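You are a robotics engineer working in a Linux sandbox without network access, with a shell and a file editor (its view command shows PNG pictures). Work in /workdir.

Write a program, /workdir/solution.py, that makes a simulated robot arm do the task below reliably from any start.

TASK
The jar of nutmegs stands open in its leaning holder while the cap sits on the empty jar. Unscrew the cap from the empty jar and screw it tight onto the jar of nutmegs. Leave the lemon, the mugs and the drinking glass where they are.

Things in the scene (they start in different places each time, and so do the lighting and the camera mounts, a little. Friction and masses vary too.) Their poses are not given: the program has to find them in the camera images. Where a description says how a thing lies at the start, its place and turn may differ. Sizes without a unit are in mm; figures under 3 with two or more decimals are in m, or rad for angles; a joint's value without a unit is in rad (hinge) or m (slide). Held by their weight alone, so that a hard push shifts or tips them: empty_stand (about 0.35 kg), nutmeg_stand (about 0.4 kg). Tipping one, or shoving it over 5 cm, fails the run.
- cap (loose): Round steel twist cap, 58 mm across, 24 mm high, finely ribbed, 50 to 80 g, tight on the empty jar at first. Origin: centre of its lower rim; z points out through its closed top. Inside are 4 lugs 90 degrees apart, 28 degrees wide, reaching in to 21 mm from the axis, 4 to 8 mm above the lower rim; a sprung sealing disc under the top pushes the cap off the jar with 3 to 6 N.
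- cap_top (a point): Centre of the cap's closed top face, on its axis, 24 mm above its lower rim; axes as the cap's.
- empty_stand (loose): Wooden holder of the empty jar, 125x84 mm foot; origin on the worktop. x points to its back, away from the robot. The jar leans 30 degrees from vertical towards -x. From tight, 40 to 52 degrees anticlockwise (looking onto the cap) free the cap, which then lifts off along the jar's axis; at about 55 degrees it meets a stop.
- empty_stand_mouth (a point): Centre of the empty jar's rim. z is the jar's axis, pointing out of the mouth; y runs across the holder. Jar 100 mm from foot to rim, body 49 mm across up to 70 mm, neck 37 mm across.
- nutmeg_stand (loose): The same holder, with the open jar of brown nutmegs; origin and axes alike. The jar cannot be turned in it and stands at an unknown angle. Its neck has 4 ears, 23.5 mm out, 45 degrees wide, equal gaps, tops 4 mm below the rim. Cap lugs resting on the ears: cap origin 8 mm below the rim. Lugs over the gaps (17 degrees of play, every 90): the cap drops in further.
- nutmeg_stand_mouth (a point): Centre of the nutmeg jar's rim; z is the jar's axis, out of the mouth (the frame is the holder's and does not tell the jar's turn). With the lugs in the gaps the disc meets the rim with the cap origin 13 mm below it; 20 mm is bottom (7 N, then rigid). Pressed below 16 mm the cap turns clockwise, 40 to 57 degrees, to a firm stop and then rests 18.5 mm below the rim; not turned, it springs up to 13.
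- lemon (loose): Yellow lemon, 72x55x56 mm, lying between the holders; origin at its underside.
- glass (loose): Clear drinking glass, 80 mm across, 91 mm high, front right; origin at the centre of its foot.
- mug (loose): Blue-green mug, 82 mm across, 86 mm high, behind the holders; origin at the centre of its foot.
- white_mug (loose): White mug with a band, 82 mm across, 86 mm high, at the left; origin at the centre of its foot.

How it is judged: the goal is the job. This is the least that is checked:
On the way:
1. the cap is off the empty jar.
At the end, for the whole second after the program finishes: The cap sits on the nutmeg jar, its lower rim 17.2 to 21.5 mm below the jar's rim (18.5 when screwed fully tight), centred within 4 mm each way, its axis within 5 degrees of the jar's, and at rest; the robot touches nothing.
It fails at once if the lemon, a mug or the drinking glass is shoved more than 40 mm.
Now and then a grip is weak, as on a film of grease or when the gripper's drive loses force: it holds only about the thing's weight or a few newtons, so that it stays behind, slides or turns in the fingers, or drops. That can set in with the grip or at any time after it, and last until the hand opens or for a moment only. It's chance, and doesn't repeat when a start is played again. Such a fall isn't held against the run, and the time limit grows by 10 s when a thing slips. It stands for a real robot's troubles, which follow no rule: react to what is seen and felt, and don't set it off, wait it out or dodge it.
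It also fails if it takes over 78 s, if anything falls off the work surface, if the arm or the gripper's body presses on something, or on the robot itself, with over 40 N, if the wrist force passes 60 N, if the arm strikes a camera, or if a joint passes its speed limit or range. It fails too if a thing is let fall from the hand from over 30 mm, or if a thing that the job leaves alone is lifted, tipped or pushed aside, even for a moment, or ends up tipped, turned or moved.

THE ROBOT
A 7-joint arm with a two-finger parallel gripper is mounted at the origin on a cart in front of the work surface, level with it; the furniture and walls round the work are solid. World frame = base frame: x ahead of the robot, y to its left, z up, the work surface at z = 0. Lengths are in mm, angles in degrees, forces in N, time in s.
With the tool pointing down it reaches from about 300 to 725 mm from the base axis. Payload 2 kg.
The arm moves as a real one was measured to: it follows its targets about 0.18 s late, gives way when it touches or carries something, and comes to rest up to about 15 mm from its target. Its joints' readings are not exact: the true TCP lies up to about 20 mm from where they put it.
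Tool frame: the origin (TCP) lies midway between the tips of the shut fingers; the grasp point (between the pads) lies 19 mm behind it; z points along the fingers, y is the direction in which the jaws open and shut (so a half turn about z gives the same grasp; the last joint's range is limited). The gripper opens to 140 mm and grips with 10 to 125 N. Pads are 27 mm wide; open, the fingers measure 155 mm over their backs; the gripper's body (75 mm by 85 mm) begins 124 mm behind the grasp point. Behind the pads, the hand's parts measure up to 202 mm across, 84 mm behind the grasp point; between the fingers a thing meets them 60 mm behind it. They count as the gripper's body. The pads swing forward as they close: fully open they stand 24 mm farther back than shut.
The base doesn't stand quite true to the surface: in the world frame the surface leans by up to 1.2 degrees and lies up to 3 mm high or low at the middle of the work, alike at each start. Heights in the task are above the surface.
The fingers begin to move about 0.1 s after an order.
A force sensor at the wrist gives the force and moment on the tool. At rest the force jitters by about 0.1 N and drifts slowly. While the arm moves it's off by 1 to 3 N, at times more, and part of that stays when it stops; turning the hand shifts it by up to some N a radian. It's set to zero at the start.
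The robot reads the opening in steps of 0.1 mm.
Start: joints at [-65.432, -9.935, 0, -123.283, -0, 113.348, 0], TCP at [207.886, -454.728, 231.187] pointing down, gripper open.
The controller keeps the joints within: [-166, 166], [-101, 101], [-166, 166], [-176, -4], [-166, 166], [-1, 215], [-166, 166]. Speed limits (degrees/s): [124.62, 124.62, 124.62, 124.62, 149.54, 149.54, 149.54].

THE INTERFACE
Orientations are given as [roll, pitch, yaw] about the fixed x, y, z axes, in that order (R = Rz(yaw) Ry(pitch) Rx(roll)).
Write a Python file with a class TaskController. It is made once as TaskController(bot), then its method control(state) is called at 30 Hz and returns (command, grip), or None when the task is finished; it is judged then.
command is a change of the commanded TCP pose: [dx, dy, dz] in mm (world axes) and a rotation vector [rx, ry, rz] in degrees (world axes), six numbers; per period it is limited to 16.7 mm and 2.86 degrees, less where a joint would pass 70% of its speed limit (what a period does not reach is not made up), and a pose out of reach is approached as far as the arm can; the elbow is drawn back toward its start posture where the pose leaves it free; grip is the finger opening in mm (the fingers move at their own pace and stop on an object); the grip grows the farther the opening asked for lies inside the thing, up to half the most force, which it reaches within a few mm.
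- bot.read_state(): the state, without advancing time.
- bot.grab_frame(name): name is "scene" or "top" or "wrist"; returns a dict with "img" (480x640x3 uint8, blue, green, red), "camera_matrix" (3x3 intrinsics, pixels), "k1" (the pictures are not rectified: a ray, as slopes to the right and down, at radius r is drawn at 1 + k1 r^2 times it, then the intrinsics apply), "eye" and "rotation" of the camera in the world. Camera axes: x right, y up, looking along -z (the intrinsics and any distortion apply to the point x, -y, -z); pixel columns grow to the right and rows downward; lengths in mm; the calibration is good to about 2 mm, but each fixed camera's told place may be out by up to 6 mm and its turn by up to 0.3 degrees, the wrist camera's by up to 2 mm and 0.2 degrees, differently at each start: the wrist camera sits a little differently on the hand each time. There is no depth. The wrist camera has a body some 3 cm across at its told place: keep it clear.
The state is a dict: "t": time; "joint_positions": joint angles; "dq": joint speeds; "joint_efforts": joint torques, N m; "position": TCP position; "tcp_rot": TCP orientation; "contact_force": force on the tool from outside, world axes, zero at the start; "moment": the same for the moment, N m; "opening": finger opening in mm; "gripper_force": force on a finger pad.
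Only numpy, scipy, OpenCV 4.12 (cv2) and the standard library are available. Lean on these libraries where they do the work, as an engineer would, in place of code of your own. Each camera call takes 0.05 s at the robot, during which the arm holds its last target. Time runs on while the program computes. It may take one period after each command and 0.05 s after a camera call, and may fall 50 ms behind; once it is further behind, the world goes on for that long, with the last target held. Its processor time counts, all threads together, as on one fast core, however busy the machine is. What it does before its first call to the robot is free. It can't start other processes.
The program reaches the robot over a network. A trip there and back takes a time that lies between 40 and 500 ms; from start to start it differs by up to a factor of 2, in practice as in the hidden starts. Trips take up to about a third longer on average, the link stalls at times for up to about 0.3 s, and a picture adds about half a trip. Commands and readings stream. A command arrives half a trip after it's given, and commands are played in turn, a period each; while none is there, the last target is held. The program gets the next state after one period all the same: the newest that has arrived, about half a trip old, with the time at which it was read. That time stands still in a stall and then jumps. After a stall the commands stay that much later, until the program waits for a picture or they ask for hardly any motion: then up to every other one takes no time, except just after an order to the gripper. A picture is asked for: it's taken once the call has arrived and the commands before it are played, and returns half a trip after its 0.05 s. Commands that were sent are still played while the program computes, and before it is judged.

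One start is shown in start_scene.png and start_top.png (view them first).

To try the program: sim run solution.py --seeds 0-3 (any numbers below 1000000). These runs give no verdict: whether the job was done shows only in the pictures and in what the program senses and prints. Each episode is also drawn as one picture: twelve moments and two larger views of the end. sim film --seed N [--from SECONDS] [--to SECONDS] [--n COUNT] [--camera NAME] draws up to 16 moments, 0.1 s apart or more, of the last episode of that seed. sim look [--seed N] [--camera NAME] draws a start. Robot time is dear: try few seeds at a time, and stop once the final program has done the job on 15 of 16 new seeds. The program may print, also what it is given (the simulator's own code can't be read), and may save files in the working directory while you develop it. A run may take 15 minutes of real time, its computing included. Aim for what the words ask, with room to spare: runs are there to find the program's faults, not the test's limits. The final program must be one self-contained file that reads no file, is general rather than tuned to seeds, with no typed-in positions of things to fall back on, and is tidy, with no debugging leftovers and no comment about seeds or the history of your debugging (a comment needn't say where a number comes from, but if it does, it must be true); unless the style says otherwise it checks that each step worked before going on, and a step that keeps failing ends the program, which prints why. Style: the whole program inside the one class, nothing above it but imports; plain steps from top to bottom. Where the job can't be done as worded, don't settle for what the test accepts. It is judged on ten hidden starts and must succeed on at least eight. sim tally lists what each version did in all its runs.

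View /workdir/start_scene.png

View /workdir/start_top.png

```bash
cd /workdir; ls -la; sim --help; sim run --help; sim look --help; sim film --help; nproc; python3 -V
```

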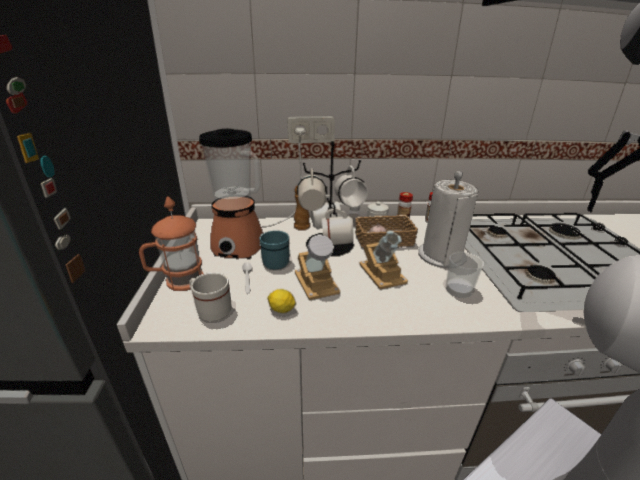

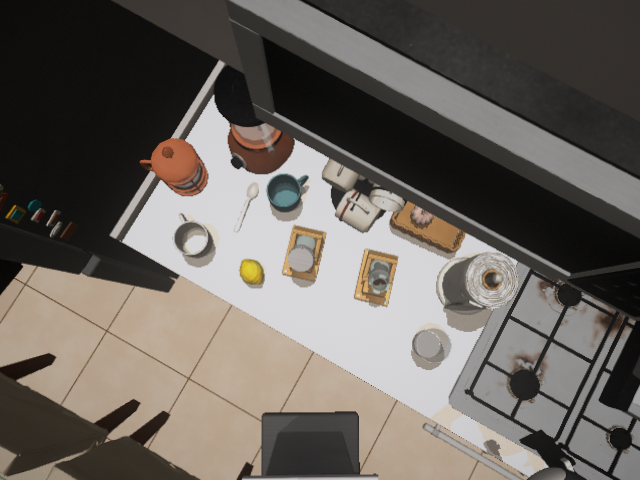

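```text
total 836
drwxr-xr-x  3 agent agent   4096 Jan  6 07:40 .
drwxr-xr-x 23 root  root    4096 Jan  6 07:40 ..
drwxr-xr-x  2 agent agent   4096 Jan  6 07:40 pics
-rw-r--r--  1 agent agent 455188 Jan  1  1970 start_scene.png
-rw-r--r--  1 agent agent 381515 Jan  1  1970 start_top.png
usage: sim [-h] {run,look,film,tally} ...

positional arguments:
  {run,look,film,tally}

options:
  -h, --help            show this help message and exit
usage: sim run [-h] [--seeds SEEDS] [--film] program

positional arguments:
  program

options:
  -h, --help     show this help message and exit
  --seeds SEEDS
  --film
usage: sim look [-h] [--seed SEED] [--camera CAMERA]

options:
  -h, --help       show this help message and exit
  --seed SEED
  --camera CAMERA
usage: sim film [-h] [--seed SEED] [--from START] [--to STOP] [--n N]
                [--camera CAMERA]

options:
  -h, --help       show this help message and exit
  --seed SEED
  --from START
  --to STOP
  --n N
  --camera CAMERA
4
Python 3.13.15
```

```bash
cd /workdir; cat > probe.py <<'E'
import numpy as np, cv2, pickle, time
class TaskController:
    def __init__(s, bot):
        s.bot=bot; s.n=0
    def control(s, st):
        if s.n==0:
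            print(st)
            d={}
            for c in ("scene","top","wrist"):
                f=s.bot.grab_frame(c); d[c]=f
                print(c,{k:v for k,v in f.items() if k!='img'}, s.bot.read_state()['t'])
            pickle.dump(d,open('data/start_%d.pkl'%int(abs(d['top']['eye'][0]*1000)),'wb'))
        s.n+=1
        if s.n>10: return None
        print(st['t'])
        return [0]*6,140
E
mkdir -p data; sim run probe.py --seeds 0; ls pics data; for i in 1 2 3; do sim look --seed $i --camera top; done; sim tally; python3 -c "import matplotlib, mujoco"; pip list 2>/dev/null
```

```text
seed 0: ran (2.06 s)
  peaks (forces smoothed over 0.04 s; joint_speed as a share of its limit): {'wrist_N': 0.12, 'joint_speed': 0.0}
  printed:
    {'t': 0.0, 'joint_positions': array([-6.54319167e+01, -9.99804943e+00,  1.84069973e-03, -1.23234022e+02,
           -3.51929350e-06,  1.13340637e+02,  2.50738627e-04]), 'dq': array([-0.07112034, -0.02065716, -0.04380405, -0.03299567,  0.02419484,
            0.04835213,  0.022263  ]), 'joint_efforts': array([  0.20109875, -25.65902233,   0.12284501,  23.52361584,
             0.65739303,   2.43746587,   0.21010203]), 'position': array([ 208.07828814, -455.11541198,  232.13265559]), 'tcp_rot': array([ 1.79999678e+02, -1.04665161e-01, -6.54303528e+01]), 'contact_force': array([0., 0., 0.]), 'moment': array([-0.00313657, -0.00202885, -0.00471789]), 'gripper_force': 0.0, 'opening': 140.03000000000003}
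    scene {'camera_matrix': array([[350.82230957,   0.        , 317.12594726],
           [  0.        , 350.82230957, 240.20488554],
           [  0.        ,   0.        ,   1.        ]]), 'k1': -0.0524808495536312, 'eye': array([ 69.68284351, 416.27476615, 518.85524905]), 'rotation': array([  60.23863855,    0.6893679 , -126.64121306])} 0.1083
    top {'camera_matrix': array([[578.53935658,   0.        , 316.29173207],
           [  0.        , 578.53935658, 236.98319933],
           [  0.        ,   0.        ,   1.        ]]), 'k1': 0.04885397268340356, 'eye': array([ 531.98493216,   32.34590114, 1413.35626684]), 'rotation': array([  7.08644124,  -0.83191551, -89.84637764])} 0.2333
    wrist {'camera_matrix': array([[418.89008626,   0.        , 323.8232153 ],
           [  0.        , 418.89008626, 244.37530629],
           [  0.        ,   0.        ,   1.        ]]), 'k1': -0.044574994262750446, 'eye': array([ 188.22616891, -377.78458283,  455.4421235 ]), 'rotation': array([-13.69960654,   0.0327659 ,  24.58394074])} 0.3667
    0.0
    0.4
    0.4333
    0.4667
    0.5
    0.5333
    0.5667
    0.6
    0.6333
    0.6667
seed 0 drawn, picture: /workdir/pics/film_1_0.png
1 run
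data:
start_531984.pkl

pics:
film_1_0.png
picture: /workdir/pics/look_1.png
picture: /workdir/pics/look_2.png
picture: /workdir/pics/look_3.png
version 1, probe.py: 1 runs, on seeds 0; peak wrist force 0 N, highest fall 0 mm, largest shift of a thing to be left alone 0 mm
The program as it stands hasn't run.
Traceback (most recent call last):
  File "<string>", line 1, in <module>
    import matplotlib, mujoco
ModuleNotFoundError: No module named 'matplotlib'
```

```bash
cd /workdir; for i in 4 5 6; do sim look --seed $i --camera top; done; python3 -c "
import cv2,numpy as np
ims=[cv2.imread(f'pics/look_{i}.png') for i in range(1,7)]
print(ims[0].shape)
ims=[cv2.resize(i[130:390,160:480],None,fx=2,fy=2,interpolation=cv2.INTER_CUBIC) for i in ims]
cv2.imwrite('m.png',np.vstack([np.hstack(ims[:3]),np.hstack(ims[3:])]))
"
```

View /workdir/m.png

View /workdir/pics/film_1_0.png

```text
picture: /workdir/pics/look_4.png
picture: /workdir/pics/look_5.png
picture: /workdir/pics/look_6.png
(480, 640, 3)
```

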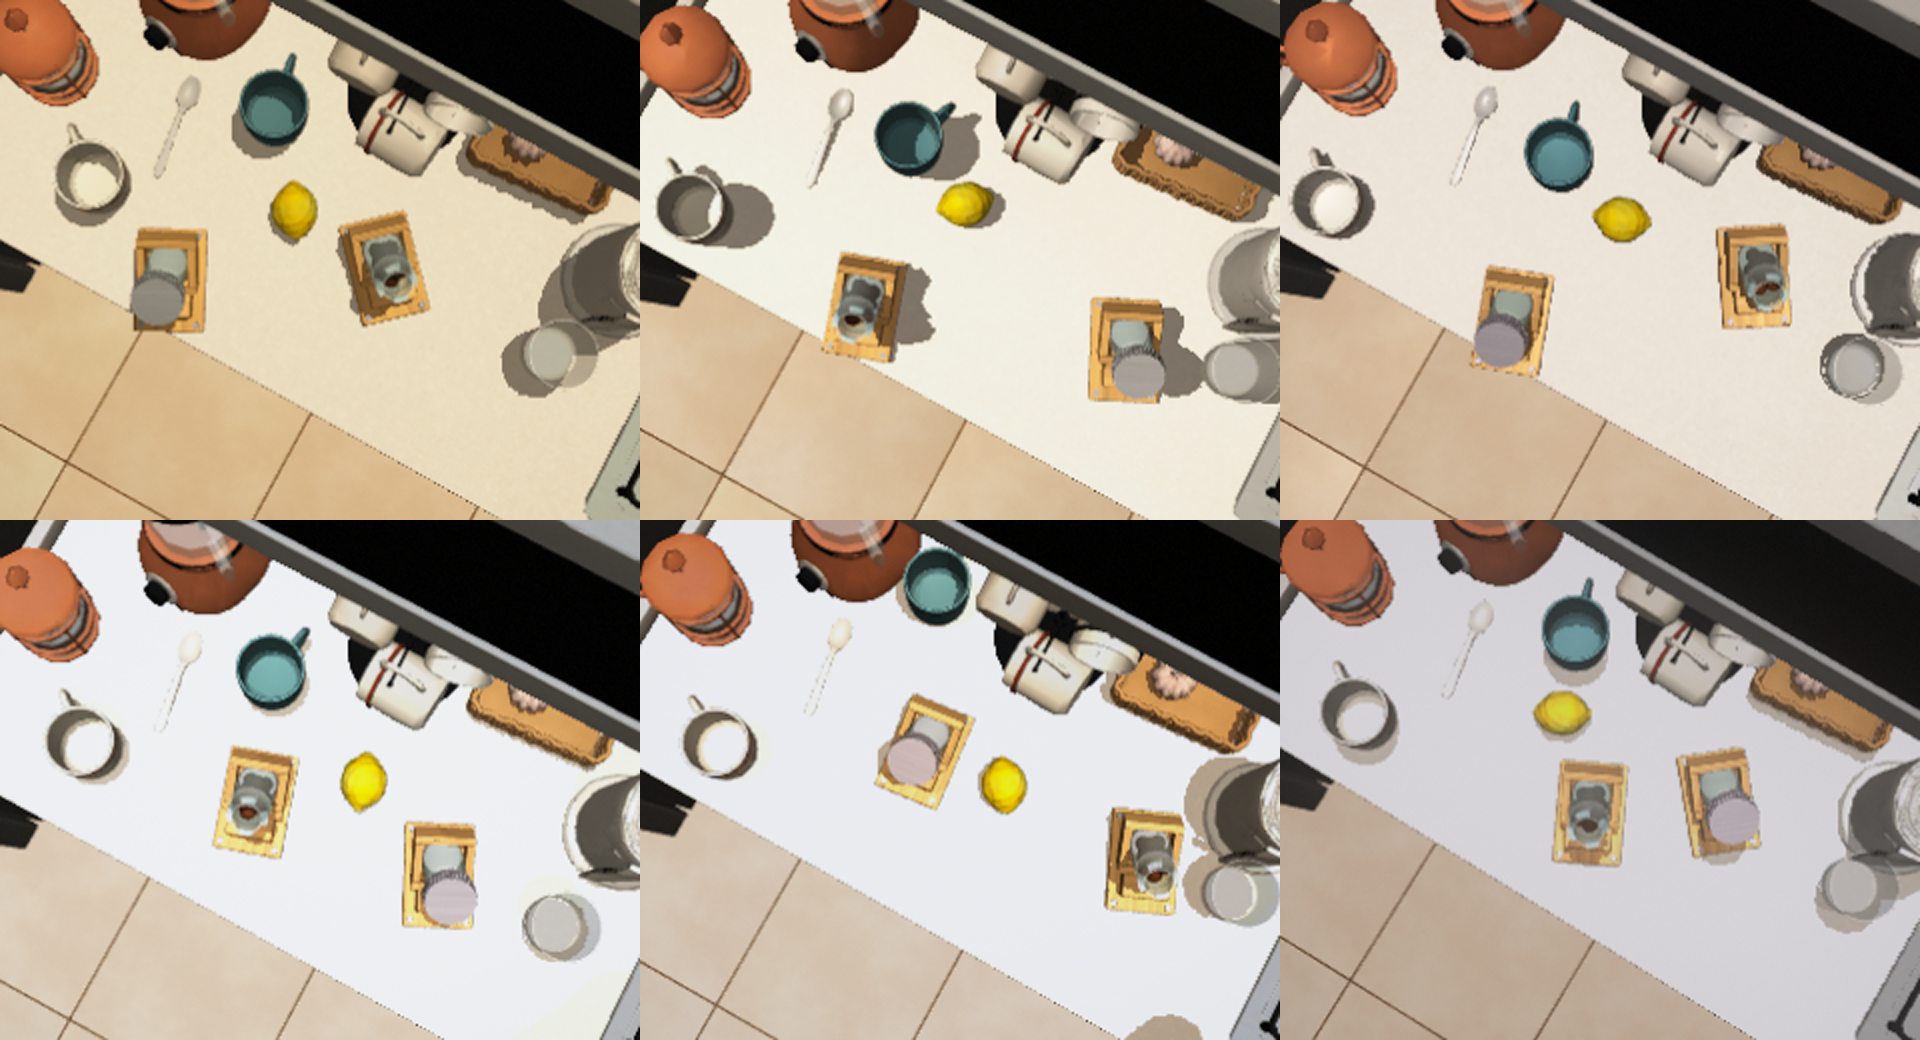

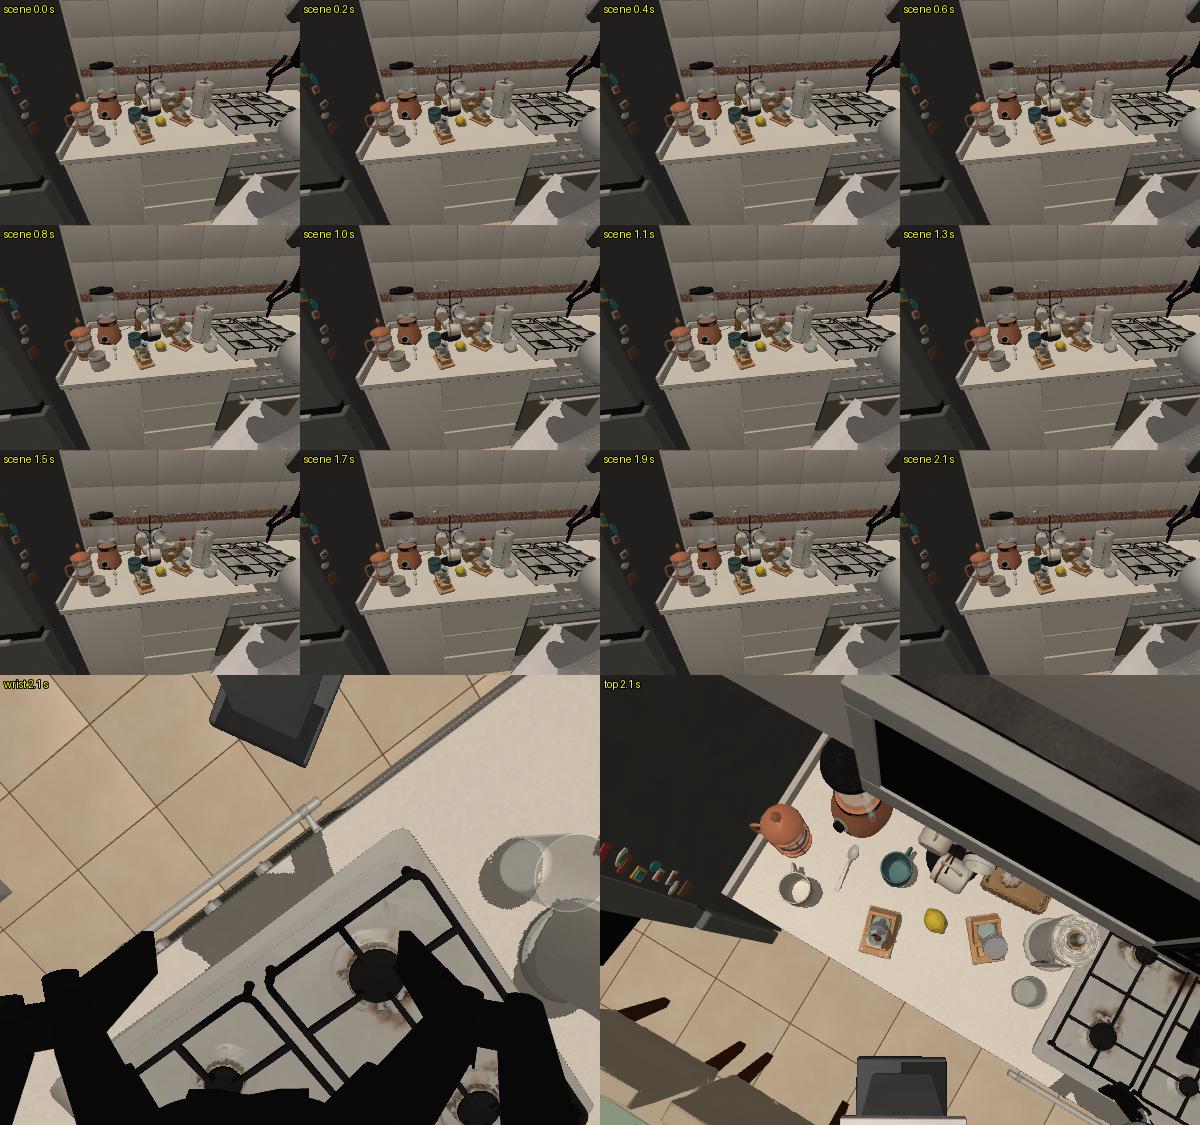

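```bash
cd /workdir; cat > lib.py <<'E'
import numpy as np, cv2, pickle
from scipy.spatial.transform import Rotation as Rot
def R_of(e): return Rot.from_euler('xyz',e,degrees=True).as_matrix()
def cam(f):
    return R_of(f['rotation'])@np.diag([1,-1,-1.]), np.array(f['eye'])
def proj(f,P):
    R,e=cam(f); p=(np.asarray(P,float)-e)@R; s=p[...,:2]/p[...,2:]
    s=s*(1+f['k1']*(s**2).sum(-1,keepdims=True)); K=f['camera_matrix']
    return s*[K[0,0],K[1,1]]+K[:2,2]
def ray(f,uv):
    R,e=cam(f)
    s=cv2.undistortPoints(np.array(uv,float).reshape(-1,1,2),f['camera_matrix'],np.array([f['k1'],0,0,0])).reshape(-1,2)
    return np.c_[s,np.ones(len(s))]@R.T
def onz(f,uv,z):
    d=ray(f,uv); e=f['eye']; return e+d*((z-e[2])/d[:,2:])
E
cat > t1.py <<'E'
from lib import *
f=pickle.load(open('data/start_531984.pkl','rb'))['top']
ims=[f['img']]+[cv2.imread(f'pics/look_{i}.png') for i in range(1,7)]+[cv2.imread('start_top.png')]
X,Y=np.meshgrid(np.arange(850,300,-2.),np.arange(450,-400,-2.),indexing='ij')
uv=proj(f,np.stack([X,Y,X*0+10],-1)).astype(np.float32)
out=[]
for im in ims:
    o=cv2.remap(im,uv[...,0],uv[...,1],cv2.INTER_LINEAR)
    h=cv2.cvtColor(o,cv2.COLOR_BGR2HSV)
    m=cv2.inRange(h,(11,95,50),(24,200,255))
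    out.append(np.vstack([o,cv2.cvtColor(m,cv2.COLOR_GRAY2BGR)]))
cv2.imwrite('m.png',np.vstack([np.hstack(out[:4]),np.hstack(out[4:])]))
E
python3 t1.py
```

View /workdir/m.png

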